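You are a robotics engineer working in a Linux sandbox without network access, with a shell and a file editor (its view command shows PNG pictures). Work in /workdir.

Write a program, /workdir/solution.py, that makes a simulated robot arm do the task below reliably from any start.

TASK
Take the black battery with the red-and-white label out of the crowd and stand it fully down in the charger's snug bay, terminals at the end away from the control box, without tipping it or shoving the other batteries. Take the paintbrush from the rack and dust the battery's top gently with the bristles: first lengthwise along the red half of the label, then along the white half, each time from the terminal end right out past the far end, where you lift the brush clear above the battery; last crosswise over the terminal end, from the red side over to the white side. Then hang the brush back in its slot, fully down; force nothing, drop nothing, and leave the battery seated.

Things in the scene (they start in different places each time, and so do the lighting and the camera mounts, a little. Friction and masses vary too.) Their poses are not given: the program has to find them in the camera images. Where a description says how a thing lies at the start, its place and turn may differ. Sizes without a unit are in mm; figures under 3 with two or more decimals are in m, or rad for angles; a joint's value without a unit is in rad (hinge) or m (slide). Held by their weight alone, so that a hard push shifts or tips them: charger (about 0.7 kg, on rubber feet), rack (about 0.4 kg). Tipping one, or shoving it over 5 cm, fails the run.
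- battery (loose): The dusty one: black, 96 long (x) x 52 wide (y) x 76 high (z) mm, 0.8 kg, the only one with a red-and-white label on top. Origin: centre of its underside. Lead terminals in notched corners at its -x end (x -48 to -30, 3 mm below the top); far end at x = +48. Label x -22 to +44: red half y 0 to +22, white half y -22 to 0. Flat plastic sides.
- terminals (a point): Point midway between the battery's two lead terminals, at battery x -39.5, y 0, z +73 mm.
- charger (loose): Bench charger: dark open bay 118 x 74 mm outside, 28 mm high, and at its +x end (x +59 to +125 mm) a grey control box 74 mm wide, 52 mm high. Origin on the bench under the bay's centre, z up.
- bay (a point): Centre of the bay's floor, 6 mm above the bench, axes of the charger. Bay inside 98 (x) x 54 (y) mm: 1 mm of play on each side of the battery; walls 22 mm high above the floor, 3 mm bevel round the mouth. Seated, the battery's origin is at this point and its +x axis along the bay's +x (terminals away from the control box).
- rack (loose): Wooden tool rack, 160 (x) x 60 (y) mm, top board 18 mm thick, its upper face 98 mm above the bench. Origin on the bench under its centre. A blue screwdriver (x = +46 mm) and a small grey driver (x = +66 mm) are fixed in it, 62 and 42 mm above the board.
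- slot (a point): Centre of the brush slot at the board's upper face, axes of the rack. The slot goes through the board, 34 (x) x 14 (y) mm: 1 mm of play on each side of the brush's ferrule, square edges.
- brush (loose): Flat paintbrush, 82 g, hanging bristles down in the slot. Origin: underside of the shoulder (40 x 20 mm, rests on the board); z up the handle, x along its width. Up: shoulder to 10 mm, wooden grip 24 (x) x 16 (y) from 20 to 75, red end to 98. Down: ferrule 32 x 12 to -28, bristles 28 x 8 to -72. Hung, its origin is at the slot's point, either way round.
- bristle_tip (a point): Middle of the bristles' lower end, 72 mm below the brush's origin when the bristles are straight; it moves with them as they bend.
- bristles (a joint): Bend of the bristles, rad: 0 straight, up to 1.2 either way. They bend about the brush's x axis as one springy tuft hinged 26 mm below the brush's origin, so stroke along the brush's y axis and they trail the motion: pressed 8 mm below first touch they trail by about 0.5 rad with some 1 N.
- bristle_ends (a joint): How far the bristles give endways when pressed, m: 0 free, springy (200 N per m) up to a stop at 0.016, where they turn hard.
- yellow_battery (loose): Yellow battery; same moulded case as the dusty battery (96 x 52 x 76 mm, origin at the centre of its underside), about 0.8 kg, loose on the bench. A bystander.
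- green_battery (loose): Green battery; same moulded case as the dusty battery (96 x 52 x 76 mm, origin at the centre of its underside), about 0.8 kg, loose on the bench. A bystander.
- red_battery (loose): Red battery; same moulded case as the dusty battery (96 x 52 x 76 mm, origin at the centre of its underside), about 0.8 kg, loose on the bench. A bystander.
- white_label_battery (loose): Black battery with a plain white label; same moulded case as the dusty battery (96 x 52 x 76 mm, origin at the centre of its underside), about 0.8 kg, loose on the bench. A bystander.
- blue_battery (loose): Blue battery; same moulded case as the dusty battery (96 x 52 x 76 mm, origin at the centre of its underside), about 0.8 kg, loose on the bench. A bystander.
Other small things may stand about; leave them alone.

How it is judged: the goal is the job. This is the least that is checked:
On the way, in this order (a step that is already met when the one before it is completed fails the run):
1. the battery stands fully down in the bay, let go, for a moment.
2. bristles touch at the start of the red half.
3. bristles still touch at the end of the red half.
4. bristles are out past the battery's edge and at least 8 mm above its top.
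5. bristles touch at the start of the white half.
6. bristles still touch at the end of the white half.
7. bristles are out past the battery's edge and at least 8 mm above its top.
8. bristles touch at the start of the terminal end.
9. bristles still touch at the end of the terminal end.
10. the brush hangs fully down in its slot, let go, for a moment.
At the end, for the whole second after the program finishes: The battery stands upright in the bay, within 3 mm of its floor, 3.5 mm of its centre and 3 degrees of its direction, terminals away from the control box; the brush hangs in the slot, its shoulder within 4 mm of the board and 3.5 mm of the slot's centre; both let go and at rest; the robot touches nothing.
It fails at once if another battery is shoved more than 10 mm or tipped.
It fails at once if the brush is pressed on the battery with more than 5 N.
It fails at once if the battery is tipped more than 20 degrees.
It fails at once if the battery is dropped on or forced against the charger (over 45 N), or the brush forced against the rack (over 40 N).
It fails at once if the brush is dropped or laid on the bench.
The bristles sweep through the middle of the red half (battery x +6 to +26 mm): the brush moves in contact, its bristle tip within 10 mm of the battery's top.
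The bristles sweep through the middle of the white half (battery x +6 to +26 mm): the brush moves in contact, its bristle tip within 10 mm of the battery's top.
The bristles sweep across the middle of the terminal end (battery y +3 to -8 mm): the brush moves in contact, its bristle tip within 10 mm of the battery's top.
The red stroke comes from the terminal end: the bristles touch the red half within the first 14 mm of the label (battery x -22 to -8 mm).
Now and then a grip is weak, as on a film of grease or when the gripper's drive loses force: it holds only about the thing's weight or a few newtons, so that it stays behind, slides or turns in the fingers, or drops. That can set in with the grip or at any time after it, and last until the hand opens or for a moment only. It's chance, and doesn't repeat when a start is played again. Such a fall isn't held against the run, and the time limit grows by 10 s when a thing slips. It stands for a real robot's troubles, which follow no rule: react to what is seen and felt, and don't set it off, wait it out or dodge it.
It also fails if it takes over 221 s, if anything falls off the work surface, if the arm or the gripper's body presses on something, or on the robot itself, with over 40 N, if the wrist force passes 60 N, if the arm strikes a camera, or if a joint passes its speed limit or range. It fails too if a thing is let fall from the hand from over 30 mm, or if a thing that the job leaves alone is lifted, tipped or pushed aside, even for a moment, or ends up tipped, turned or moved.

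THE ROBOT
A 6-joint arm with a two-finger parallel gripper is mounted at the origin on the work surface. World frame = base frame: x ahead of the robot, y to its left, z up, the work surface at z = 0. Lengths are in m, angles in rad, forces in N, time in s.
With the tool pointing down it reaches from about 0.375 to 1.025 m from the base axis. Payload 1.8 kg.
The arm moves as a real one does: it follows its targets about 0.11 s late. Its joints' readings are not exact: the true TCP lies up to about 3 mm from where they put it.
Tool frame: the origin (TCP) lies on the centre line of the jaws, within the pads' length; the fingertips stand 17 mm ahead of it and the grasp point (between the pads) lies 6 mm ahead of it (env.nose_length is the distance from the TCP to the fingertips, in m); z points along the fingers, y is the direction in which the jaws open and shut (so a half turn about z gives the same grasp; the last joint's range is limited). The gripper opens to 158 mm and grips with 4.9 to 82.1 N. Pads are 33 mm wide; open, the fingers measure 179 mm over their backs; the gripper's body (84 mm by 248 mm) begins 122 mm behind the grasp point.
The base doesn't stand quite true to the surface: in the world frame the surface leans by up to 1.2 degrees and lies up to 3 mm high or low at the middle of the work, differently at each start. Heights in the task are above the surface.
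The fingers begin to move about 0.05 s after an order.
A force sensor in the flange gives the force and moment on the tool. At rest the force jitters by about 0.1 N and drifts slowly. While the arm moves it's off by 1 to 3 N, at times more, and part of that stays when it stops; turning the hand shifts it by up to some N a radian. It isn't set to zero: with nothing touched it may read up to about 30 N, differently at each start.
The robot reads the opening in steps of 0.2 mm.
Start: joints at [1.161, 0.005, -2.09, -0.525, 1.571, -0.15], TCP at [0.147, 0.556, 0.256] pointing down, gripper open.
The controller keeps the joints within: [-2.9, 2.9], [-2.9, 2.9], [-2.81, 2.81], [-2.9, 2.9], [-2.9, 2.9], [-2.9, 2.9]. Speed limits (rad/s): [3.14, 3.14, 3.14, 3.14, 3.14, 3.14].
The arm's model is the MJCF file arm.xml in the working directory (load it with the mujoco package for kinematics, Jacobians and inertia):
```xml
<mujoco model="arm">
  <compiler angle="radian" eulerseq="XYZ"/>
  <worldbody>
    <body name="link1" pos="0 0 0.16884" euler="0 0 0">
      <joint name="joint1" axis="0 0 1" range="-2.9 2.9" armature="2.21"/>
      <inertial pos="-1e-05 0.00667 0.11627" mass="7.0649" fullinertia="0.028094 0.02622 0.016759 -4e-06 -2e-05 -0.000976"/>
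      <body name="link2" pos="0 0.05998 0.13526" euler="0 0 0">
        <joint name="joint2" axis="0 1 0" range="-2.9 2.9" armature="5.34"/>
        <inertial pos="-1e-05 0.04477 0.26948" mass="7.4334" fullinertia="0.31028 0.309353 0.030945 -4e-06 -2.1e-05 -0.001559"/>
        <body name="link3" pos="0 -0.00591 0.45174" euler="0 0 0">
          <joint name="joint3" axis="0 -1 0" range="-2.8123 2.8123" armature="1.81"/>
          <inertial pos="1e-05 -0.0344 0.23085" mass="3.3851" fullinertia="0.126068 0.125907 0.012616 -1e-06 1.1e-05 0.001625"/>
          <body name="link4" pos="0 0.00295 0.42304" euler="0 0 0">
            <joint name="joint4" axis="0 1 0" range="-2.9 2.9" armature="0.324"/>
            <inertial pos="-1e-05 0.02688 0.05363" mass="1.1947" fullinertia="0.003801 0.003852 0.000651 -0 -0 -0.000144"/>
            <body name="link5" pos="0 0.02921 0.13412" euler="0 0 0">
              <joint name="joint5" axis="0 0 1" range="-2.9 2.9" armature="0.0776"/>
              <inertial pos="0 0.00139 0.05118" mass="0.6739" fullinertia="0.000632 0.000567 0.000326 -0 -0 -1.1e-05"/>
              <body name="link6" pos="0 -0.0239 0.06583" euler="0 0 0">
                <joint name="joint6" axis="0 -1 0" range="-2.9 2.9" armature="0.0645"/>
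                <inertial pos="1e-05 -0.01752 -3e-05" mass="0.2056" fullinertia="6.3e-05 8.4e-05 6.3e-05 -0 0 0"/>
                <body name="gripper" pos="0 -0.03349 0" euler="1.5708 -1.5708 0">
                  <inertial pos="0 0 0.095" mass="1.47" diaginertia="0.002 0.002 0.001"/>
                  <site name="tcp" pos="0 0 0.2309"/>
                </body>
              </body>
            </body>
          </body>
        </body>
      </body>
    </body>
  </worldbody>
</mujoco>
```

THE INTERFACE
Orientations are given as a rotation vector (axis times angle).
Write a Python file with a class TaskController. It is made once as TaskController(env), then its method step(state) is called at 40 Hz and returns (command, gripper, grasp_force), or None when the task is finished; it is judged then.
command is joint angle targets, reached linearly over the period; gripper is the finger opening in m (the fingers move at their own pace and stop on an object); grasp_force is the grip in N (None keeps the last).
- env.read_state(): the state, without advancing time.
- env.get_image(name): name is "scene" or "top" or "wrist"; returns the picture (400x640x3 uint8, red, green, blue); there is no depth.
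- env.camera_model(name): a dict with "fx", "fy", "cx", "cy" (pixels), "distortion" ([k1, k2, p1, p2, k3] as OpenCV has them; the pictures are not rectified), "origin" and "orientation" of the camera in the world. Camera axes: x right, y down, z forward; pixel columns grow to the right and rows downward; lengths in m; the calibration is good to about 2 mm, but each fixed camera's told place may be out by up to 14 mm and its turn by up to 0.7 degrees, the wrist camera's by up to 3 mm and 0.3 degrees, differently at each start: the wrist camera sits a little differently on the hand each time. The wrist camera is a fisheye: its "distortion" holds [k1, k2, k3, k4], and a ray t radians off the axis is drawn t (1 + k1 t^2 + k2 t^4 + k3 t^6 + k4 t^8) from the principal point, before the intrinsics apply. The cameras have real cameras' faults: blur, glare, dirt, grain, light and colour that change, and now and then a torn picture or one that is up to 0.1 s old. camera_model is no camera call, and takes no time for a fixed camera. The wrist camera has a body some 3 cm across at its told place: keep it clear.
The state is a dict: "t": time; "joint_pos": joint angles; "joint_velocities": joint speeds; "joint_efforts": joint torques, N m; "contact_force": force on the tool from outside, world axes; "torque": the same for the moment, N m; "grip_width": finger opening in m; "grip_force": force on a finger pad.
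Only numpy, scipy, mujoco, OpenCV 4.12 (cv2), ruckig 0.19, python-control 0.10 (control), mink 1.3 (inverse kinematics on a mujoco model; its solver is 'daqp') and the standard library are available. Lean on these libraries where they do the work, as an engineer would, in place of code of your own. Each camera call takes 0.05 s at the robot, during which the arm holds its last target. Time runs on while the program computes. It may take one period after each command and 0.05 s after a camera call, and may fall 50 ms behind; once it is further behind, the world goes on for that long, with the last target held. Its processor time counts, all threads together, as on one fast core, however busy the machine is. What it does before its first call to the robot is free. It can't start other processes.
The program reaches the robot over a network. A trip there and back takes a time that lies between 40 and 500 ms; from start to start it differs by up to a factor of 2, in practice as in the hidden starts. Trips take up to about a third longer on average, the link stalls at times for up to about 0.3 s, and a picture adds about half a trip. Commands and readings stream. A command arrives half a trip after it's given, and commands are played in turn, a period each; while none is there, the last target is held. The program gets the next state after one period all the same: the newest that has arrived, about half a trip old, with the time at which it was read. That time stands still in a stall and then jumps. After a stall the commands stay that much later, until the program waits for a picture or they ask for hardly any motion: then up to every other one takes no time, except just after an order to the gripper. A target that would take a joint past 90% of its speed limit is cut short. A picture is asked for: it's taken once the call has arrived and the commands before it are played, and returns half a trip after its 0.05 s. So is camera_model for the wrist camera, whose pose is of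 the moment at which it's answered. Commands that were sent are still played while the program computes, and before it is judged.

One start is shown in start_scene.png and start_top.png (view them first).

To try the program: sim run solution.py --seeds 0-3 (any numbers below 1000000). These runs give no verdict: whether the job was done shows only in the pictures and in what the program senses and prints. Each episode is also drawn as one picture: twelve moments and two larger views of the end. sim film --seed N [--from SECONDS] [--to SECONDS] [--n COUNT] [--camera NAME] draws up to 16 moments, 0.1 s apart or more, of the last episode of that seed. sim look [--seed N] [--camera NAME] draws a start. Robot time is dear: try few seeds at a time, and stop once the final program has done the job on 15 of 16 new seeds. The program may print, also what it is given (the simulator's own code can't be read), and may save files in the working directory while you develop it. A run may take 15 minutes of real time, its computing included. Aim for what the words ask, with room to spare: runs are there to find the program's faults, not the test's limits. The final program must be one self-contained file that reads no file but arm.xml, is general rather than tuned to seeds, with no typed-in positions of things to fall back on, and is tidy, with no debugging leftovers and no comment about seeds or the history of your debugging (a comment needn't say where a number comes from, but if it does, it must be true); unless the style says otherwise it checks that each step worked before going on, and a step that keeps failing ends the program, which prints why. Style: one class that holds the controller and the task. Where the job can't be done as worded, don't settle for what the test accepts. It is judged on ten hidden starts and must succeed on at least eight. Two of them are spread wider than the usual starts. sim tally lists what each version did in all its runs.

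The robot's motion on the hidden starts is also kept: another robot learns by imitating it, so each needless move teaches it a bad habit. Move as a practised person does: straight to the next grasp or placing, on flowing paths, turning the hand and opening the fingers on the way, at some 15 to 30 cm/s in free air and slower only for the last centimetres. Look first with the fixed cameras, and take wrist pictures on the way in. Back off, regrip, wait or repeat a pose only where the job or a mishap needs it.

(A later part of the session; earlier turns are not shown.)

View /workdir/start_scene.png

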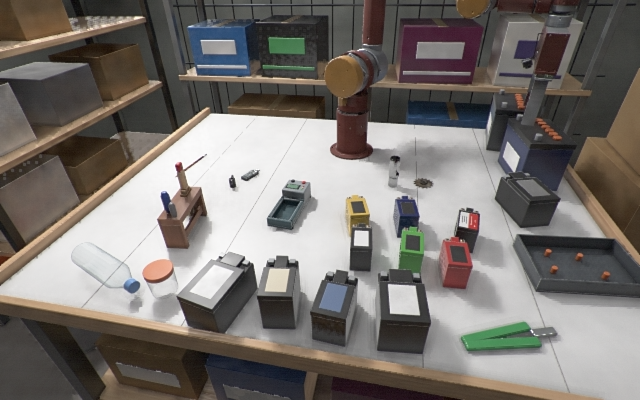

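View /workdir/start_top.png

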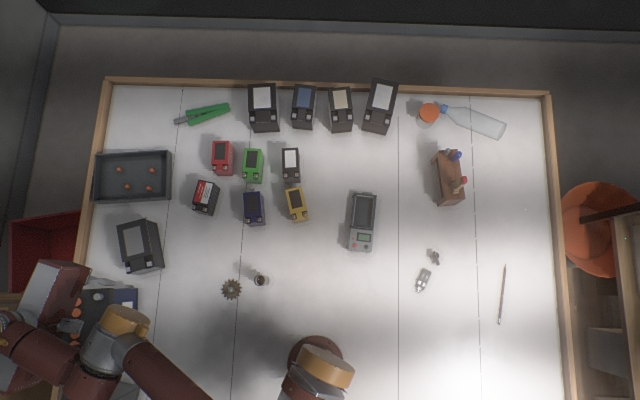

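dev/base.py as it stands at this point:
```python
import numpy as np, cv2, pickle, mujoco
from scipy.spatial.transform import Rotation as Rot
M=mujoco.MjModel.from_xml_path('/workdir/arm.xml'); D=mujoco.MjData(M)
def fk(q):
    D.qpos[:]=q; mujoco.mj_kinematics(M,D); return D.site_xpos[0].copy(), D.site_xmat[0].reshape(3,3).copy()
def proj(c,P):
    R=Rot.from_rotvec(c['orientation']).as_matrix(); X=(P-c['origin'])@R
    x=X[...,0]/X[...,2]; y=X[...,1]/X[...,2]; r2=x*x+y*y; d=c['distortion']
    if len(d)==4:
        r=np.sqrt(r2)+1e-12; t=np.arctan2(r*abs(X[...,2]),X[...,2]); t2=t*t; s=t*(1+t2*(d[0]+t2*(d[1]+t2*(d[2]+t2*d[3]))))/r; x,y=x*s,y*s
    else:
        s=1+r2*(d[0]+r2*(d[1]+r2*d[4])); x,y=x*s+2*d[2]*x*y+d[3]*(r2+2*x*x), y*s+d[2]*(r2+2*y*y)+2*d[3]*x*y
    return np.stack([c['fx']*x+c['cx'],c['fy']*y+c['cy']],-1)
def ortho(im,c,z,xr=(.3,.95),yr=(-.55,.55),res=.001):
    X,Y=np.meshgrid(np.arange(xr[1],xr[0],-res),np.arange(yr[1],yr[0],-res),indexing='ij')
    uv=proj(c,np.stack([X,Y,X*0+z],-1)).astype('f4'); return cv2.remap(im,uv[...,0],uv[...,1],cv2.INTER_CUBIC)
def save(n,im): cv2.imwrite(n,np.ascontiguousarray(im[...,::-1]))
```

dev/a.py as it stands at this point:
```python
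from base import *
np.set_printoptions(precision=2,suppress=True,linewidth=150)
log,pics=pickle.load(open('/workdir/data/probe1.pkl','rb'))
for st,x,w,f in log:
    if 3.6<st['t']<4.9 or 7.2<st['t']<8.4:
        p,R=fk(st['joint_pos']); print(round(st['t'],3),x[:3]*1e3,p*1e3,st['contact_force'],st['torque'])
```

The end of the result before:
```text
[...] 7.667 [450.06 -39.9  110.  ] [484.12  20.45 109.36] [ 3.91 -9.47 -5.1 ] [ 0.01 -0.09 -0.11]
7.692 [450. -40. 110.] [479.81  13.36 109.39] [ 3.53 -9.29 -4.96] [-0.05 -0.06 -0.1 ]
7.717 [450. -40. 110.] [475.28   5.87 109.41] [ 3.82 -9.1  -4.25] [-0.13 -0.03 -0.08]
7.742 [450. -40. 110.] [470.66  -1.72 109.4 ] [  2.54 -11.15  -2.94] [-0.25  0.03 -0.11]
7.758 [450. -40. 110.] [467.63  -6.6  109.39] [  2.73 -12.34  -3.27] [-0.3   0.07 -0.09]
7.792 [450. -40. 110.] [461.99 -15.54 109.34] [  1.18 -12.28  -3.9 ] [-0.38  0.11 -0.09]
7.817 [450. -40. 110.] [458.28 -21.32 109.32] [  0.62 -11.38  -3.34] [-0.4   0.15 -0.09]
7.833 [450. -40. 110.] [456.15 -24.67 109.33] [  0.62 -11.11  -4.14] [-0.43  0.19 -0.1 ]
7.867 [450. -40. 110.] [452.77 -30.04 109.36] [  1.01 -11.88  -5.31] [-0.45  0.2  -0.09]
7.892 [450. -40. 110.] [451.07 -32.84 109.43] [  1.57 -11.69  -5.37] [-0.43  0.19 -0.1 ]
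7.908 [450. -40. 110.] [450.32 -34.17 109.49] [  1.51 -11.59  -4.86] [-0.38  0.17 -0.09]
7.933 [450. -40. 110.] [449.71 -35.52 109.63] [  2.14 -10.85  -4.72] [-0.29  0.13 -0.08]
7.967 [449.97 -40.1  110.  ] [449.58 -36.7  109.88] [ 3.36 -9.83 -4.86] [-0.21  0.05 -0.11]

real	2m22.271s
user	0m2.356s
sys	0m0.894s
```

```bash
cd /workdir; cat > dev/per.py <<'E'
import itertools
from types import SimpleNamespace
import cv2, mujoco, numpy as np
from scipy.spatial.transform import Rotation
from scipy.ndimage import gaussian_filter1d
cv2.setNumThreads(1)
MM = 1e-3
COLOURS = dict(
    bench=(215, 215, 215), black=(55, 55, 58), red=(205, 50, 50), white=(230, 230, 230),
    lead=(170, 160, 150), yellow=(205, 180, 70), green=(75, 165, 70), blue=(50, 55, 115),
    dark=(70, 70, 74), teal=(65, 90, 98), grey=(145, 152, 160), display=(105, 170, 125),
    wood=(150, 100, 70), tan=(175, 150, 105), azure=(55, 85, 190), steel=(150, 150, 150),
    bristle=(120,100,60), hand=(0, 0, 0))

def battery_boxes(case, label):
    return [(case, -30, 48, -26, 26, 0, 76), (case, -48, -30, -26, 26, 0, 64),
            (case, -48, -30, -9, 9, 64, 76), ('lead', -45, -34, 12, 23, 64, 73),
            ('lead', -45, -34, -23, -12, 64, 73)] + label

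def plain(colour):
    return [(colour, -20, 40, -17, 17, 76, 76.2)]

SHAPES = dict(
    battery=battery_boxes('black', [('red', -22, 44, 0, 22, 76, 76.2), ('white', -22, 44, -22, 0, 76, 76.2)]),
    charger=[('teal', -59, 59, -37, 37, 0, 6), ('teal', -59, 59, 27, 37, 6, 28), ('teal', -59, 59, -37, -27, 6, 28),
             ('teal', -59, -49, -27, 27, 6, 28), ('teal', 49, 59, -27, 27, 6, 28), ('grey', 59, 125, -37, 37, 0, 52),
             ('dark', 68, 96, -14, 28, 52, 53), ('display', 72, 92, -10, 24, 53, 53.2), ('red', 105, 117, -26, -14, 52, 56),('dark', 105, 117, 14, 26, 52, 58)],
    rack=[('wood', -80, 80, -30, 30, 80, 98), ('wood', -80, -68, -30, 30, 0, 80), ('wood', 68, 80, -30, 30, 0, 80),
          ('azure', 36, 56, -19, 1, 98, 160), ('steel', 60, 72, 6, 18, 98, 140)],
    brush=[('tan', -20, 20, -10, 10, 0, 10), ('tan', -12, 12, -8, 8, 10, 75), ('red', -12, 12, -8, 8, 75, 98),
           ('steel', -16, 16, -6, 6, -28, 0), ('bristle', -14, 14, -4, 4, -72, -28)],
    yellow=battery_boxes('yellow', plain('dark')), green=battery_boxes('green', plain('dark')),
    red=battery_boxes('red', plain('dark')), blue=battery_boxes('blue', plain('dark')),
    white=battery_boxes('black', plain('white')))
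BYSTANDERS = ['yellow', 'green', 'red', 'blue', 'white']
SLOT = np.array([-42, 0, 98, 0, 0, 0]) * MM
LAYERS = dict({n: [(76, -54, 54, -32, 32)] for n in BYSTANDERS + ['battery']},
              charger=[(28, -68, 52, -46, 46), (52, 60, 124, -36, 36)],
              rack=[(98, -88, 88, -40, 40), (150, 24, 68, -30, 12)])

def matrix(pose):
    pose = np.asarray(pose, float)
    flat = pose.reshape(-1, 6)
    T = np.zeros((len(flat), 4, 4))
    T[:, :3, :3] = Rotation.from_euler('xyz', flat[:, 3:]).as_matrix()
    T[:, :3, 3] = flat[:, :3]
    T[:, 3, 3] = 1
    return T.reshape(pose.shape[:-1] + (4, 4))

def pose_of(T):
    return np.r_[T[:3, 3], Rotation.from_matrix(T[:3, :3]).as_euler('xyz')]

def carry(T, points):
    return points @ T[:3, :3].T + T[:3, 3]

def project(lens, X):
    z = np.maximum(X[..., 2], 1e-3)
    x, y, k = X[..., 0] / z, X[..., 1] / z, lens['distortion']
    r2 = x * x + y * y + 1e-18
    if len(k) == 4:
        t = np.arctan(np.sqrt(r2))
        s = t * np.polyval([*k[::-1], 1], t * t) / np.sqrt(r2)
        x, y = x * s, y * s
    else:
        s = np.polyval([k[4], k[1], k[0], 1], np.minimum(r2, 1.5))
        x, y = (x * s + 2 * k[2] * x * y + k[3] * (r2 + 2 * x * x),
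                y * s + 2 * k[3] * x * y + k[2] * (r2 + 2 * y * y))
    return np.stack([lens['fx'] * x + lens['cx'], lens['fy'] * y + lens['cy']], -1)

def sample(image, pixels):
    p = pixels.astype(np.float32)
    return cv2.remap(image, p[..., 0], p[..., 1], cv2.INTER_LINEAR, borderMode=cv2.BORDER_REPLICATE)

OPP = np.array([[.25, .25, .25], [.8, -.8, 0], [.45, .45, -.9]], np.float32)

def template(name, layer, step):
    _, x0, x1, y0, y1 = layer
    t = np.full((x1 - x0, y1 - y0, 3), COLOURS['bench'], np.float32)
    for colour, a, b, c, d, _, _ in sorted(SHAPES[name], key=lambda b: b[6]):
        t[max(int(a - x0), 0):max(int(b - x0), 0), max(int(c - y0), 0):max(int(d - y0), 0)] = COLOURS[colour]
    t = cv2.GaussianBlur(t, (0, 0), 2)
    return cv2.resize(t, None, fx=1 / step, fy=1 / step, interpolation=cv2.INTER_AREA) @ OPP.T

def match(view, name, centre, reach, yaws, step, bench=np.eye(4)):
    """best (score,x,y,yaw)"""
    cell = step * MM
    half = np.broadcast_to(reach, 2) + .15
    n = (2 * half / cell).astype(int)
    corner = centre - half
    grid = corner + cell * np.moveaxis(np.indices(n), 0, -1)
    to_camera = np.linalg.inv(view.pose) @ bench
    layers = []
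    for layer in LAYERS[name]:
        X = carry(to_camera, np.dstack([grid, np.full(n, layer[0] * MM)]))
        layers.append((layer, sample(view.image, project(view.lens, X)) @ OPP.T, template(name, layer, step)))
    best = (-1,)
    for yaw in yaws:
        R = np.array([[np.cos(yaw), -np.sin(yaw)], [np.sin(yaw), np.cos(yaw)]])
        m = np.ceil(np.abs(R.T) @ (half - .15) / cell).astype(int)
        score = 0
        for layer, plan, t in layers:
            first = (centre - corner) / cell + R @ (np.array([layer[1], layer[3]]) / step + .5 - m)
            size = 2 * m + t.shape[:2]
            A = np.c_[R[::-1, ::-1], first[::-1]]
            turned = cv2.warpAffine(plan, A, size[::-1].tolist(), flags=cv2.INTER_LINEAR | cv2.WARP_INVERSE_MAP)
            score = score + cv2.matchTemplate(turned, t, cv2.TM_CCOEFF_NORMED) / len(layers)
        at = np.unravel_index(score.argmax(), score.shape)
        best = max(best, (score[at], *(centre + R @ (at - m) * cell), yaw))
    return np.array(best)

def mkview(im, c):
    T = np.eye(4); T[:3, :3] = Rotation.from_rotvec(c['orientation']).as_matrix(); T[:3, 3] = c['origin']
    return SimpleNamespace(image=im.astype(np.float32), lens=c, pose=T)

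def find(view, name):
    b = match(view, name, np.array([.56, 0]), (.3, .62), np.radians(np.arange(0, 360, 12)), 4)
    return match(view, name, b[1:3], .008, b[3] + np.radians(np.arange(-8, 9, 2)), 2)
E
cat > dev/looks.py <<'E'
from base import *
d=pickle.load(open('/workdir/data/f1.pkl','rb')); ref,c=d['top']
K=np.array([[c['fx'],0,c['cx']],[0,c['fy'],c['cy']],[0,0,1]])
sift=cv2.SIFT_create(3000,contrastThreshold=.01); cl=cv2.createCLAHE(2,(4,4))
g=lambda im:cl.apply(cv2.cvtColor(im,cv2.COLOR_RGB2GRAY))
k0,d0=sift.detectAndCompute(g(ref),None)
R=Rot.from_rotvec(c['orientation']).as_matrix(); out={}
for s in range(60):
    im=cv2.imread(f'/workdir/data/look/top{s}.png')[...,::-1].copy()
    k1,d1=sift.detectAndCompute(g(im),None)
    m=[a for a,b in cv2.BFMatcher().knnMatch(d0,d1,2) if a.distance<.8*b.distance]
    p0=np.array([k0[a.queryIdx].pt for a in m]);p1=np.array([k1[a.trainIdx].pt for a in m])
    r=np.c_[cv2.undistortPoints(p0[:,None],K,c['distortion'])[:,0],np.ones(len(p0))]@R.T
    X=c['origin']+r*((.04-c['origin'][2])/r[:,2:])
    ok=(X[:,0]>0)&(X[:,0]<1)&(abs(X[:,1])<.8); X=X[ok];p1=p1[ok]
    _,rv,tv,inl=cv2.solvePnPRansac(X,p1,K,c['distortion'],reprojectionError=2.5,iterationsCount=2000)
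    Rw=cv2.Rodrigues(rv)[0].T; c2=dict(c,origin=-Rw@tv[:,0],orientation=Rot.from_matrix(Rw).as_rotvec()); out[s]=(im,c2)
    print(s,len(inl),c2['origin'].round(2),end=';')
pickle.dump(out,open('/workdir/data/looks.pkl','wb'))
E
python dev/looks.py
cat > dev/a.py <<'E'
from base import *; from per import *; import time
np.set_printoptions(precision=3,suppress=True,linewidth=150)
L=pickle.load(open('/workdir/data/looks.pkl','rb')); res={}
for s in range(60):
    v=mkview(*L[s]); t=time.process_time()
    r={n:find(v,n) for n in LAYERS}; res[s]=r
    print(s,round(time.process_time()-t,2),*[f'{n[:3]} {b[0]:.2f} {b[1]:.2f} {b[2]:.2f} {(np.degrees(b[3])+90)%360-90:.0f}|' for n,b in r.items()])
pickle.dump(res,open('/workdir/data/lookres.pkl','wb'))
E
python dev/a.py
```

```text
0 33 [ 0.46 -0.02  1.28];1 167 [ 0.26 -0.01  1.24];2 5 [-2.95373998e+08 -3.50395952e+08  4.39189282e+08];
Traceback (most recent call last):
  File "/workdir/dev/looks.py", line 18, in <module>
    print(s,len(inl),c2['origin'].round(2),end=';')
            ~~~^^^^^
TypeError: object of type 'NoneType' has no len()
Traceback (most recent call last):
  File "/workdir/dev/a.py", line 3, in <module>
    L=pickle.load(open('/workdir/data/looks.pkl','rb')); res={}
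                  ~~~~^^^^^^^^^^^^^^^^^^^^^^^^^^^^^^^^
FileNotFoundError: [Errno 2] No such file or directory: '/workdir/data/looks.pkl'
```

```bash
cd /workdir; python - <<'E'
s=open('dev/looks.py').read()
s=s.replace("g=lambda im:cl.apply(cv2.cvtColor(im,cv2.COLOR_RGB2GRAY))","g=lambda im:cv2.normalize(cv2.GaussianBlur(cv2.cvtColor(im,cv2.COLOR_RGB2GRAY),(0,0),.8),None,0,255,cv2.NORM_MINMAX)")
s=s.replace("a.distance<.8*b.distance]","a.distance<.9*b.distance and np.hypot(*np.subtract(k0[a.queryIdx].pt,k1[a.trainIdx].pt))<50]")
i=s.index("    _,rv,tv,inl"); j=s.index("    print(s")
s=s[:i]+"""    from scipy.optimize import least_squares
    H,inl=cv2.findHomography(p0[ok],p1,cv2.RANSAC,4); inl=np.flatnonzero(inl)
    mk=lambda z:dict(c,origin=c['origin']+z[:3],orientation=(Rot.from_rotvec(z[3:])*Rot.from_matrix(R)).as_rotvec())
    z=least_squares(lambda z:np.r_[(proj(mk(z),X[inl])-p1[inl]).ravel(),z/.03],np.zeros(6)).x; c2=mk(z); out[s]=(im,c2)
"""+s[j:]
open('dev/looks.py','w').write(s)
E
python dev/looks.py; python dev/a.py
```

```text
0 97 [ 0.25 -0.02  1.21];1 621 [ 0.25 -0.01  1.24];2 57 [0.25 0.   1.24];3 52 [ 0.26 -0.01  1.24];4 86 [ 0.25 -0.03  1.25];5 83 [0.25 0.   1.23];6 90 [ 0.27 -0.02  1.22];7 44 [ 0.24 -0.02  1.22];8 75 [0.28 0.01 1.23];9 78 [ 0.26 -0.02  1.25];10 183 [ 0.28 -0.01  1.25];11 56 [ 0.25 -0.02  1.25];12 61 [ 0.26 -0.01  1.23];13 64 [ 0.28 -0.01  1.24];14 59 [ 0.27 -0.02  1.23];15 50 [ 0.25 -0.02  1.25];16 64 [ 0.25 -0.04  1.24];17 100 [0.28 0.01 1.23];18 70 [ 0.26 -0.03  1.24];19 50 [ 0.27 -0.03  1.24];20 51 [0.29 0.   1.24];21 46 [0.28 0.01 1.23];22 32 [ 0.25 -0.02  1.21];23 53 [ 0.27 -0.01  1.25];24 68 [0.27 0.01 1.24];25 48 [ 0.25 -0.02  1.25];26 106 [0.28 0.01 1.25];27 45 [ 0.26 -0.02  1.24];28 47 [ 0.27 -0.02  1.24];29 51 [ 0.27 -0.02  1.22];30 64 [ 0.26 -0.03  1.22];31 65 [0.26 0.   1.25];32 72 [ 0.26 -0.02  1.22];33 169 [ 0.27 -0.01  1.21];34 58 [ 0.27 -0.    1.25];35 92 [ 0.26 -0.01  1.21];36 56 [0.28 0.   1.23];37 71 [0.26 0.01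 1.23];38 34 [ 0.25 -0.    1.24];39 53 [ 0.25 -0.02  1.25];40 92 [0.27 0.   1.24];41 54 [ 0.24 -0.02  1.22];42 51 [0.26 0.01 1.23];43 162 [ 0.25 -0.02  1.2 ];44 60 [ 0.27 -0.    1.24];45 188 [ 0.24 -0.01  1.22];46 97 [ 0.26 -0.    1.24];47 44 [ 0.26 -0.01  1.22];48 47 [ 0.25 -0.01  1.22];49 50 [ 0.25 -0.03  1.23];50 65 [ 0.27 -0.02  1.21];51 125 [0.28 0.01 1.24];52 65 [0.28 0.01 1.23];53 55 [ 0.28 -0.    1.23];54 102 [0.27 0.01 1.23];55 206 [ 0.27 -0.01  1.25];56 205 [ 0.27 -0.02  1.24];57 155 [ 0.26 -0.    1.23];58 96 [ 0.23 -0.03  1.23];59 33 [0.25 0.   1.22];0 5.4 yel 0.78 0.56 0.22 -20| gre 0.69 0.41 0.35 2| red 0.77 0.55 0.11 2| blu 0.72 0.42 0.14 16| whi 0.75 0.42 0.24 -6| bat 0.73 0.55 0.45 -2| cha 0.84 0.53 -0.16 166| rac 0.52 0.59 -0.34 -4|
1 5.43 yel 0.74 0.61 0.26 0| gre 0.87 0.47 0.21 6| red 0.81 0.43 0.31 -2| blu 0.79 0.62 0.35 12| whi 0.84 0.56 0.13 8| bat 0.91 0.51 0.05 -6| cha 0.83 0.42 -0.13 194| rac 0.66 0.57 -0.23 -2|
2 5.31 yel 0.71 0.57 0.36 10| gre 0.64 0.42 0.17 22| red 0.76 0.60 0.23 14| blu 0.58 0.74 0.41 -74| whi 0.75 0.46 0.27 -2| bat 0.82 0.54 0.13 -6| cha 0.76 0.45 0.04 168| rac 0.47 0.41 -0.40 -24|
3 4.92 yel 0.75 0.46 0.08 0| gre 0.59 0.45 0.38 -2| red 0.72 0.41 0.27 16| blu 0.61 0.50 -0.11 90| whi 0.80 0.60 0.09 -22| bat 0.78 0.55 0.23 -4| cha 0.80 0.48 -0.11 184| rac 0.52 0.41 -0.30 -10|
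4 4.79 yel 0.82 0.60 0.12 6| gre 0.81 0.42 0.37 -8| red 0.84 0.61 0.23 6| blu 0.86 0.42 0.12 -2| whi 0.87 0.48 0.21 -4| bat 0.87 0.57 0.32 2| cha 0.80 0.64 -0.07 170| rac 0.51 0.49 -0.32 -8|
5 5.24 yel 0.77 0.65 0.14 20| gre 0.57 0.58 0.45 2| red 0.72 0.57 0.34 24| blu 0.70 0.44 0.37 -4| whi 0.86 0.31 0.08 -12| bat 0.86 0.49 0.20 -8| cha 0.81 0.54 0.04 174| rac 0.64 0.46 -0.31 -12|
6 5.47 yel 0.78 0.46 0.40 0| gre 0.84 0.62 0.08 -10| red 0.81 0.63 0.39 18| blu 0.88 0.44 0.19 12| whi 0.89 0.47 0.09 -6| bat 0.84 0.52 0.30 0| cha 0.82 0.60 -0.14 178| rac 0.60 0.42 -0.26 -6|
7 5.37 yel 0.67 0.62 0.21 4| gre 0.73 0.45 0.23 0| red 0.76 0.59 0.08 12| blu 0.71 0.41 0.35 -22| whi 0.84 0.44 0.09 -16| bat 0.81 0.56 0.38 12| cha 0.79 0.61 -0.15 172| rac 0.51 0.40 -0.38 12|
8 5.25 yel 0.77 0.44 0.32 -8| gre 0.78 0.44 0.21 -8| red 0.81 0.57 0.21 6| blu 0.83 0.43 0.13 -8| whi 0.80 0.61 0.12 -14| bat 0.84 0.57 0.30 2| cha 0.75 0.47 -0.01 190| rac 0.51 0.47 -0.29 -4|
9 5.34 yel 0.75 0.40 0.09 6| gre 0.77 0.59 0.38 28| red 0.78 0.44 0.36 -4| blu 0.81 0.56 0.10 -2| whi 0.82 0.59 0.23 4| bat 0.86 0.46 0.18 6| cha 0.75 0.46 -0.00 188| rac 0.55 0.58 -0.25 16|
10 5.4 yel 0.79 0.59 0.23 2| gre 0.84 0.47 0.20 16| red 0.85 0.42 0.35 -4| blu 0.81 0.62 0.11 2| whi 0.81 0.59 0.36 -4| bat 0.90 0.46 0.09 10| cha 0.83 0.61 -0.07 170| rac 0.60 0.41 -0.40 12|
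11 5.39 yel 0.82 0.41 0.08 2| gre 0.78 0.59 0.21 8| red 0.85 0.41 0.21 0| blu 0.81 0.62 0.40 -10| whi 0.85 0.44 0.32 -18| bat 0.90 0.63 0.08 2| cha 0.78 0.49 -0.15 168| rac 0.50 0.55 -0.27 -12|
12 5.42 yel 0.80 0.45 0.12 -2| gre 0.77 0.61 0.16 4| red 0.78 0.47 0.24 6| blu 0.61 0.71 0.21 -84| whi 0.80 0.47 0.40 -10| bat 0.82 0.60 0.36 -8| cha 0.77 0.40 -0.10 172| rac 0.50 0.76 -0.30 -78|
13 5.46 yel 0.74 0.62 0.12 -2| gre 0.55 0.58 0.34 0| red 0.61 0.44 0.36 2| blu 0.68 0.58 0.34 0| whi 0.83 0.47 0.11 10| bat 0.79 0.60 0.39 0| cha 0.81 0.51 -0.06 174| rac 0.63 0.48 -0.31 -14|
14 5.38 yel 0.72 0.44 0.38 14| gre 0.67 0.58 0.39 -6| red 0.84 0.45 0.12 8| blu 0.78 0.59 0.11 14| whi 0.81 0.56 0.25 14| bat 0.82 0.38 0.27 -4| cha 0.78 0.43 0.02 192| rac 0.42 0.41 0.12 8|
15 5.54 yel 0.76 0.63 0.12 12| gre 0.77 0.41 0.24 12| red 0.77 0.42 0.39 12| blu 0.73 0.56 0.37 4| whi 0.80 0.59 0.28 14| bat 0.82 0.56 0.19 10| cha 0.81 0.49 0.05 168| rac 0.41 0.74 -0.30 -62|
16 5.58 yel 0.79 0.59 0.38 30| gre 0.76 0.56 0.27 -8| red 0.84 0.42 0.13 -14| blu 0.86 0.42 0.26 14| whi 0.85 0.55 0.09 12| bat 0.86 0.46 0.42 -6| cha 0.80 0.53 -0.14 176| rac 0.49 0.76 -0.30 -86|
17 5.34 yel 0.76 0.38 0.13 -6| gre 0.76 0.57 0.23 4| red 0.78 0.44 0.32 -18| blu 0.79 0.41 0.22 -14| whi 0.82 0.62 0.34 16| bat 0.87 0.52 0.08 -8| cha 0.83 0.61 -0.10 176| rac 0.63 0.48 -0.27 4|
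18 5.53 yel 0.83 0.41 0.20 -18| gre 0.77 0.62 0.39 -2| red 0.81 0.40 0.37 -10| blu 0.87 0.65 0.06 -2| whi 0.93 0.44 0.08 12| bat 0.88 0.64 0.17 4| cha 0.80 0.53 -0.08 168| rac 0.53 0.49 -0.37 6|
19 5.49 yel 0.76 0.56 0.12 20| gre 0.71 0.59 0.33 -18| red 0.84 0.42 0.08 -4| blu 0.62 0.72 0.21 -84| whi 0.81 0.44 0.24 -10| bat 0.86 0.32 0.35 10| cha 0.79 0.53 -0.04 168| rac 0.50 0.76 -0.30 -80|
20 5.38 yel 0.77 0.60 0.10 4| gre 0.74 0.61 0.38 -16| red 0.85 0.45 0.26 8| blu 0.86 0.43 0.07 16| whi 0.81 0.64 0.24 -6| bat 0.82 0.39 0.43 -10| cha 0.77 0.56 -0.06 182| rac 0.54 0.46 -0.24 14|
21 5.39 yel 0.73 0.44 0.21 2| gre 0.59 0.58 0.23 -10| red 0.69 0.60 0.34 -6| blu 0.79 0.46 0.11 -4| whi 0.77 0.62 0.11 -14| bat 0.83 0.33 0.31 -4| cha 0.82 0.42 0.01 168| rac 0.51 0.57 -0.19 -12|
22 5.47 yel 0.67 0.58 0.25 10| gre 0.65 0.44 0.26 -8| red 0.78 0.46 0.14 -10| blu 0.64 0.72 -0.14 258| whi 0.75 0.62 0.11 -2| bat 0.81 0.35 0.42 10| cha 0.80 0.41 -0.18 186| rac 0.45 0.57 -0.31 12|
23 5.36 yel 0.67 0.63 0.25 -2| gre 0.67 0.42 0.26 12| red 0.77 0.62 0.08 -4| blu 0.71 0.57 0.40 -10| whi 0.78 0.42 0.35 18| bat 0.82 0.49 0.18 6| cha 0.82 0.42 -0.05 170| rac 0.51 0.49 -0.18 -8|
24 5.31 yel 0.76 0.62 0.26 6| gre 0.58 0.56 0.39 -8| red 0.55 0.62 0.26 6| blu 0.78 0.61 0.13 0| whi 0.83 0.44 0.13 -6| bat 0.66 0.36 0.33 -6| cha 0.81 0.42 -0.09 180| rac 0.58 0.41 -0.26 -12|
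25 5.52 yel 0.73 0.45 0.21 10| gre 0.71 0.57 0.07 14| red 0.73 0.47 0.38 -24| blu 0.81 0.45 -0.00 -10| whi 0.76 0.51 0.14 8| bat 0.80 0.62 0.24 -2| cha 0.77 0.50 -0.18 178| rac 0.38 0.51 -0.42 10|
26 5.33 yel 0.82 0.49 0.25 -6| gre 0.80 0.65 0.10 -2| red 0.79 0.62 0.32 -16| blu 0.80 0.63 0.19 20| whi 0.91 0.42 0.14 -4| bat 0.89 0.50 0.41 10| cha 0.86 0.50 0.04 186| rac 0.52 0.58 -0.27 -12|
27 5.51 yel 0.76 0.46 0.25 -10| gre 0.80 0.49 0.12 4| red 0.73 0.61 0.37 12| blu 0.69 0.60 0.24 -14| whi 0.80 0.46 0.36 -2| bat 0.87 0.52 0.03 0| cha 0.83 0.57 -0.08 176| rac 0.51 0.57 -0.20 -10|
28 5.31 yel 0.71 0.40 0.39 6| gre 0.74 0.60 0.09 10| red 0.71 0.65 0.44 4| blu 0.58 0.44 0.13 -52| whi 0.79 0.49 0.14 30| bat 0.81 0.52 0.32 -10| cha 0.81 0.43 0.01 168| rac 0.40 0.48 -0.32 14|
29 5.46 yel 0.66 0.46 0.37 8| gre 0.70 0.61 0.14 -2| red 0.49 0.45 0.37 8| blu 0.77 0.46 0.13 18| whi 0.70 0.62 0.26 4| bat 0.81 0.46 0.27 10| cha 0.82 0.43 -0.06 174| rac 0.53 0.56 -0.23 -4|
30 5.38 yel 0.74 0.42 0.36 4| gre 0.75 0.46 0.23 26| red 0.80 0.63 0.24 14| blu 0.75 0.62 0.35 -10| whi 0.83 0.44 0.13 -6| bat 0.87 0.56 0.09 10| cha 0.77 0.41 0.02 184| rac 0.49 0.76 -0.30 -78|
31 5.54 yel 0.80 0.59 0.25 6| gre 0.83 0.46 0.10 6| red 0.85 0.44 0.23 0| blu 0.82 0.58 0.39 -2| whi 0.88 0.61 0.16 18| bat 0.86 0.39 0.32 8| cha 0.81 0.56 -0.18 180| rac 0.47 0.57 -0.35 -10|
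32 5.33 yel 0.74 0.58 0.09 8| gre 0.74 0.41 0.20 -12| red 0.83 0.43 0.09 -24| blu 0.77 0.54 0.19 -10| whi 0.77 0.57 0.34 -14| bat 0.66 0.40 0.33 172| cha 0.81 0.55 -0.03 174| rac 0.56 0.39 -0.33 -2|
33 5.41 yel 0.79 0.62 0.11 8| gre 0.84 0.45 0.09 -24| red 0.82 0.56 0.23 -14| blu 0.81 0.60 0.34 16| whi 0.86 0.41 0.23 -8| bat 0.84 0.47 0.39 0| cha 0.85 0.38 -0.14 174| rac 0.65 0.42 -0.26 0|
34 5.32 yel 0.75 0.60 0.38 20| gre 0.80 0.46 0.09 2| red 0.81 0.37 0.19 6| blu 0.78 0.62 0.19 -20| whi 0.80 0.60 0.10 -6| bat 0.83 0.50 0.24 8| cha 0.79 0.42 -0.13 186| rac 0.41 0.74 -0.30 -58|
35 5.3 yel 0.83 0.61 0.23 0| gre 0.85 0.44 0.14 -10| red 0.89 0.29 0.18 22| blu 0.91 0.59 0.14 6| whi 0.85 0.58 0.39 -2| bat 0.92 0.46 0.26 -8| cha 0.83 0.47 0.04 194| rac 0.50 0.43 -0.42 12|
36 5.44 yel 0.74 0.61 0.37 -8| gre 0.59 0.72 -0.15 78| red 0.77 0.56 0.08 -12| blu 0.82 0.37 0.17 8| whi 0.84 0.42 0.07 14| bat 0.84 0.47 0.28 6| cha 0.83 0.50 -0.09 178| rac 0.46 0.52 0.08 -10|
37 4.82 yel 0.79 0.60 0.09 -4| gre 0.75 0.63 0.26 30| red 0.73 0.40 0.38 -2| blu 0.83 0.45 0.08 -12| whi 0.83 0.44 0.24 20| bat 0.82 0.55 0.42 -4| cha 0.82 0.40 -0.10 186| rac 0.63 0.50 -0.25 -12|
38 5.26 yel 0.76 0.45 0.36 -12| gre 0.78 0.44 0.12 -12| red 0.80 0.55 0.26 24| blu 0.82 0.38 0.26 20| whi 0.79 0.60 0.39 -14| bat 0.78 0.63 0.01 6| cha 0.76 0.43 -0.16 186| rac 0.38 0.50 0.24 26|
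39 5.34 yel 0.75 0.50 -0.00 -16| gre 0.65 0.40 0.09 4| red 0.75 0.58 0.26 2| blu 0.72 0.56 0.40 -10| whi 0.81 0.42 0.34 4| bat 0.81 0.54 0.15 -10| cha 0.65 0.54 -0.11 176| rac 0.41 0.46 0.01 -20|
40 5.4 yel 0.80 0.44 0.21 6| gre 0.77 0.59 0.25 10| red 0.82 0.56 0.10 -12| blu 0.74 0.62 0.39 6| whi 0.79 0.43 0.36 14| bat 0.87 0.47 0.03 -6| cha 0.83 0.58 -0.13 168| rac 0.62 0.46 -0.31 -2|
41 5.26 yel 0.68 0.62 0.08 20| gre 0.72 0.56 0.40 2| red 0.80 0.42 0.24 14| blu 0.81 0.41 0.11 4| whi 0.81 0.38 0.41 -10| bat 0.85 0.55 0.21 -8| cha 0.82 0.59 -0.14 190| rac 0.45 0.38 0.23 10|
42 5.38 yel 0.76 0.59 0.14 -12| gre 0.74 0.55 0.25 10| red 0.73 0.58 0.36 -22| blu 0.73 0.45 0.14 2| whi 0.81 0.41 0.22 2| bat 0.82 0.40 0.40 2| cha 0.78 0.56 -0.00 186| rac 0.44 0.40 -0.42 10|
43 5.22 yel 0.74 0.66 0.13 -18| gre 0.80 0.41 0.20 4| red 0.82 0.57 0.24 18| blu 0.78 0.58 0.36 6| whi 0.81 0.44 0.39 16| bat 0.89 0.52 0.06 0| cha 0.84 0.46 -0.08 190| rac 0.55 0.42 -0.45 -4|
44 5.53 yel 0.59 0.59 0.29 8| gre 0.50 0.24 -0.29 -26| red 0.74 0.40 0.25 4| blu 0.70 0.55 0.12 -6| whi 0.76 0.42 0.36 -16| bat 0.77 0.53 0.21 -6| cha 0.80 0.53 -0.04 194| rac 0.49 0.58 -0.26 -6|
45 5.39 yel 0.82 0.43 0.13 -16| gre 0.82 0.60 0.22 -8| red 0.80 0.59 0.36 -18| blu 0.82 0.45 0.27 8| whi 0.79 0.45 0.37 -16| bat 0.90 0.52 -0.00 -10| cha 0.73 0.39 -0.11 190| rac 0.60 0.48 -0.30 4|
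46 5.32 yel 0.79 0.58 0.10 2| gre 0.78 0.43 0.40 4| red 0.84 0.40 0.20 6| blu 0.89 0.42 0.08 -8| whi 0.86 0.63 0.44 22| bat 0.87 0.56 0.35 -2| cha 0.85 0.55 -0.15 184| rac 0.54 0.52 -0.33 0|
47 5.58 yel 0.66 0.42 0.38 -12| gre 0.56 0.24 -0.29 -24| red 0.76 0.41 0.16 -2| blu 0.66 0.40 0.27 22| whi 0.77 0.58 0.09 -24| bat 0.75 0.55 0.43 -8| cha 0.78 0.54 -0.15 168| rac 0.48 0.43 -0.38 12|
48 5.21 yel 0.72 0.60 0.13 8| gre 0.60 0.62 0.39 -8| red 0.75 0.60 0.24 0| blu 0.64 0.39 0.34 -2| whi 0.74 0.42 0.24 -14| bat 0.86 0.46 0.11 -4| cha 0.82 0.43 -0.05 186| rac 0.53 0.52 -0.25 2|
49 4.97 yel 0.71 0.46 0.26 6| gre 0.70 0.59 0.11 -24| red 0.71 0.42 0.39 -4| blu 0.75 0.45 0.13 10| whi 0.67 0.58 0.35 2| bat 0.75 0.61 0.24 -10| cha 0.80 0.42 0.01 184| rac 0.43 0.49 -0.41 0|
50 5.46 yel 0.76 0.60 0.36 2| gre 0.79 0.47 0.39 -24| red 0.81 0.61 0.11 -4| blu 0.87 0.47 0.11 -20| whi 0.86 0.41 0.26 -10| bat 0.88 0.56 0.23 2| cha 0.76 0.45 -0.05 194| rac 0.49 0.77 -0.30 -90|
51 5.76 yel 0.81 0.42 0.09 20| gre 0.74 0.61 0.33 -10| red 0.83 0.45 0.23 -16| blu 0.79 0.58 0.06 -10| whi 0.80 0.45 0.36 -4| bat 0.87 0.58 0.15 2| cha 0.81 0.49 -0.04 172| rac 0.56 0.58 -0.31 10|
52 5.53 yel 0.78 0.45 0.11 -18| gre 0.80 0.41 0.37 14| red 0.76 0.58 0.23 0| blu 0.76 0.61 0.15 10| whi 0.79 0.61 0.33 -22| bat 0.85 0.42 0.27 -10| cha 0.79 0.51 -0.08 166| rac 0.49 0.77 -0.30 -86|
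53 5.52 yel 0.75 0.49 0.06 4| gre 0.75 0.44 0.38 2| red 0.75 0.62 0.25 4| blu 0.74 0.47 0.26 -12| whi 0.77 0.58 0.40 16| bat 0.84 0.50 0.15 6| cha 0.77 0.42 -0.15 194| rac 0.49 0.76 -0.30 -74|
54 5.68 yel 0.80 0.62 0.32 2| gre 0.81 0.43 0.35 -16| red 0.85 0.54 0.14 2| blu 0.87 0.57 0.23 -10| whi 0.88 0.42 0.22 -14| bat 0.94 0.49 0.03 4| cha 0.85 0.51 -0.14 184| rac 0.54 0.38 -0.30 -14|
55 5.73 yel 0.84 0.32 0.05 8| gre 0.84 0.41 0.27 6| red 0.82 0.47 0.37 -14| blu 0.82 0.58 0.24 2| whi 0.82 0.61 0.35 2| bat 0.91 0.51 0.13 -4| cha 0.84 0.45 -0.07 172| rac 0.66 0.52 -0.23 14|
56 5.67 yel 0.78 0.56 0.25 0| gre 0.81 0.46 0.35 -12| red 0.86 0.40 0.13 8| blu 0.78 0.59 0.36 2| whi 0.90 0.40 0.26 2| bat 0.90 0.53 0.12 6| cha 0.85 0.45 -0.06 186| rac 0.61 0.46 -0.33 -4|
57 5.63 yel 0.85 0.43 0.11 14| gre 0.77 0.58 0.36 16| red 0.85 0.42 0.20 22| blu 0.88 0.43 0.34 -8| whi 0.80 0.59 0.16 -4| bat 0.85 0.62 0.25 0| cha 0.84 0.50 -0.12 176| rac 0.54 0.51 -0.40 10|
58 5.6 yel 0.74 0.61 0.32 -18| gre 0.81 0.45 0.32 -10| red 0.81 0.59 0.20 -14| blu 0.92 0.44 0.12 4| whi 0.85 0.60 0.07 -8| bat 0.86 0.46 0.22 -6| cha 0.84 0.46 -0.12 172| rac 0.47 0.45 -0.40 -10|
59 5.43 yel 0.65 0.56 0.32 -20| gre 0.66 0.62 0.10 -10| red 0.77 0.41 0.24 6| blu 0.68 0.41 0.35 -16| whi 0.76 0.57 0.20 -2| bat 0.84 0.50 0.01 -2| cha 0.79 0.57 -0.11 176| rac 0.51 0.44 -0.27 18|
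```

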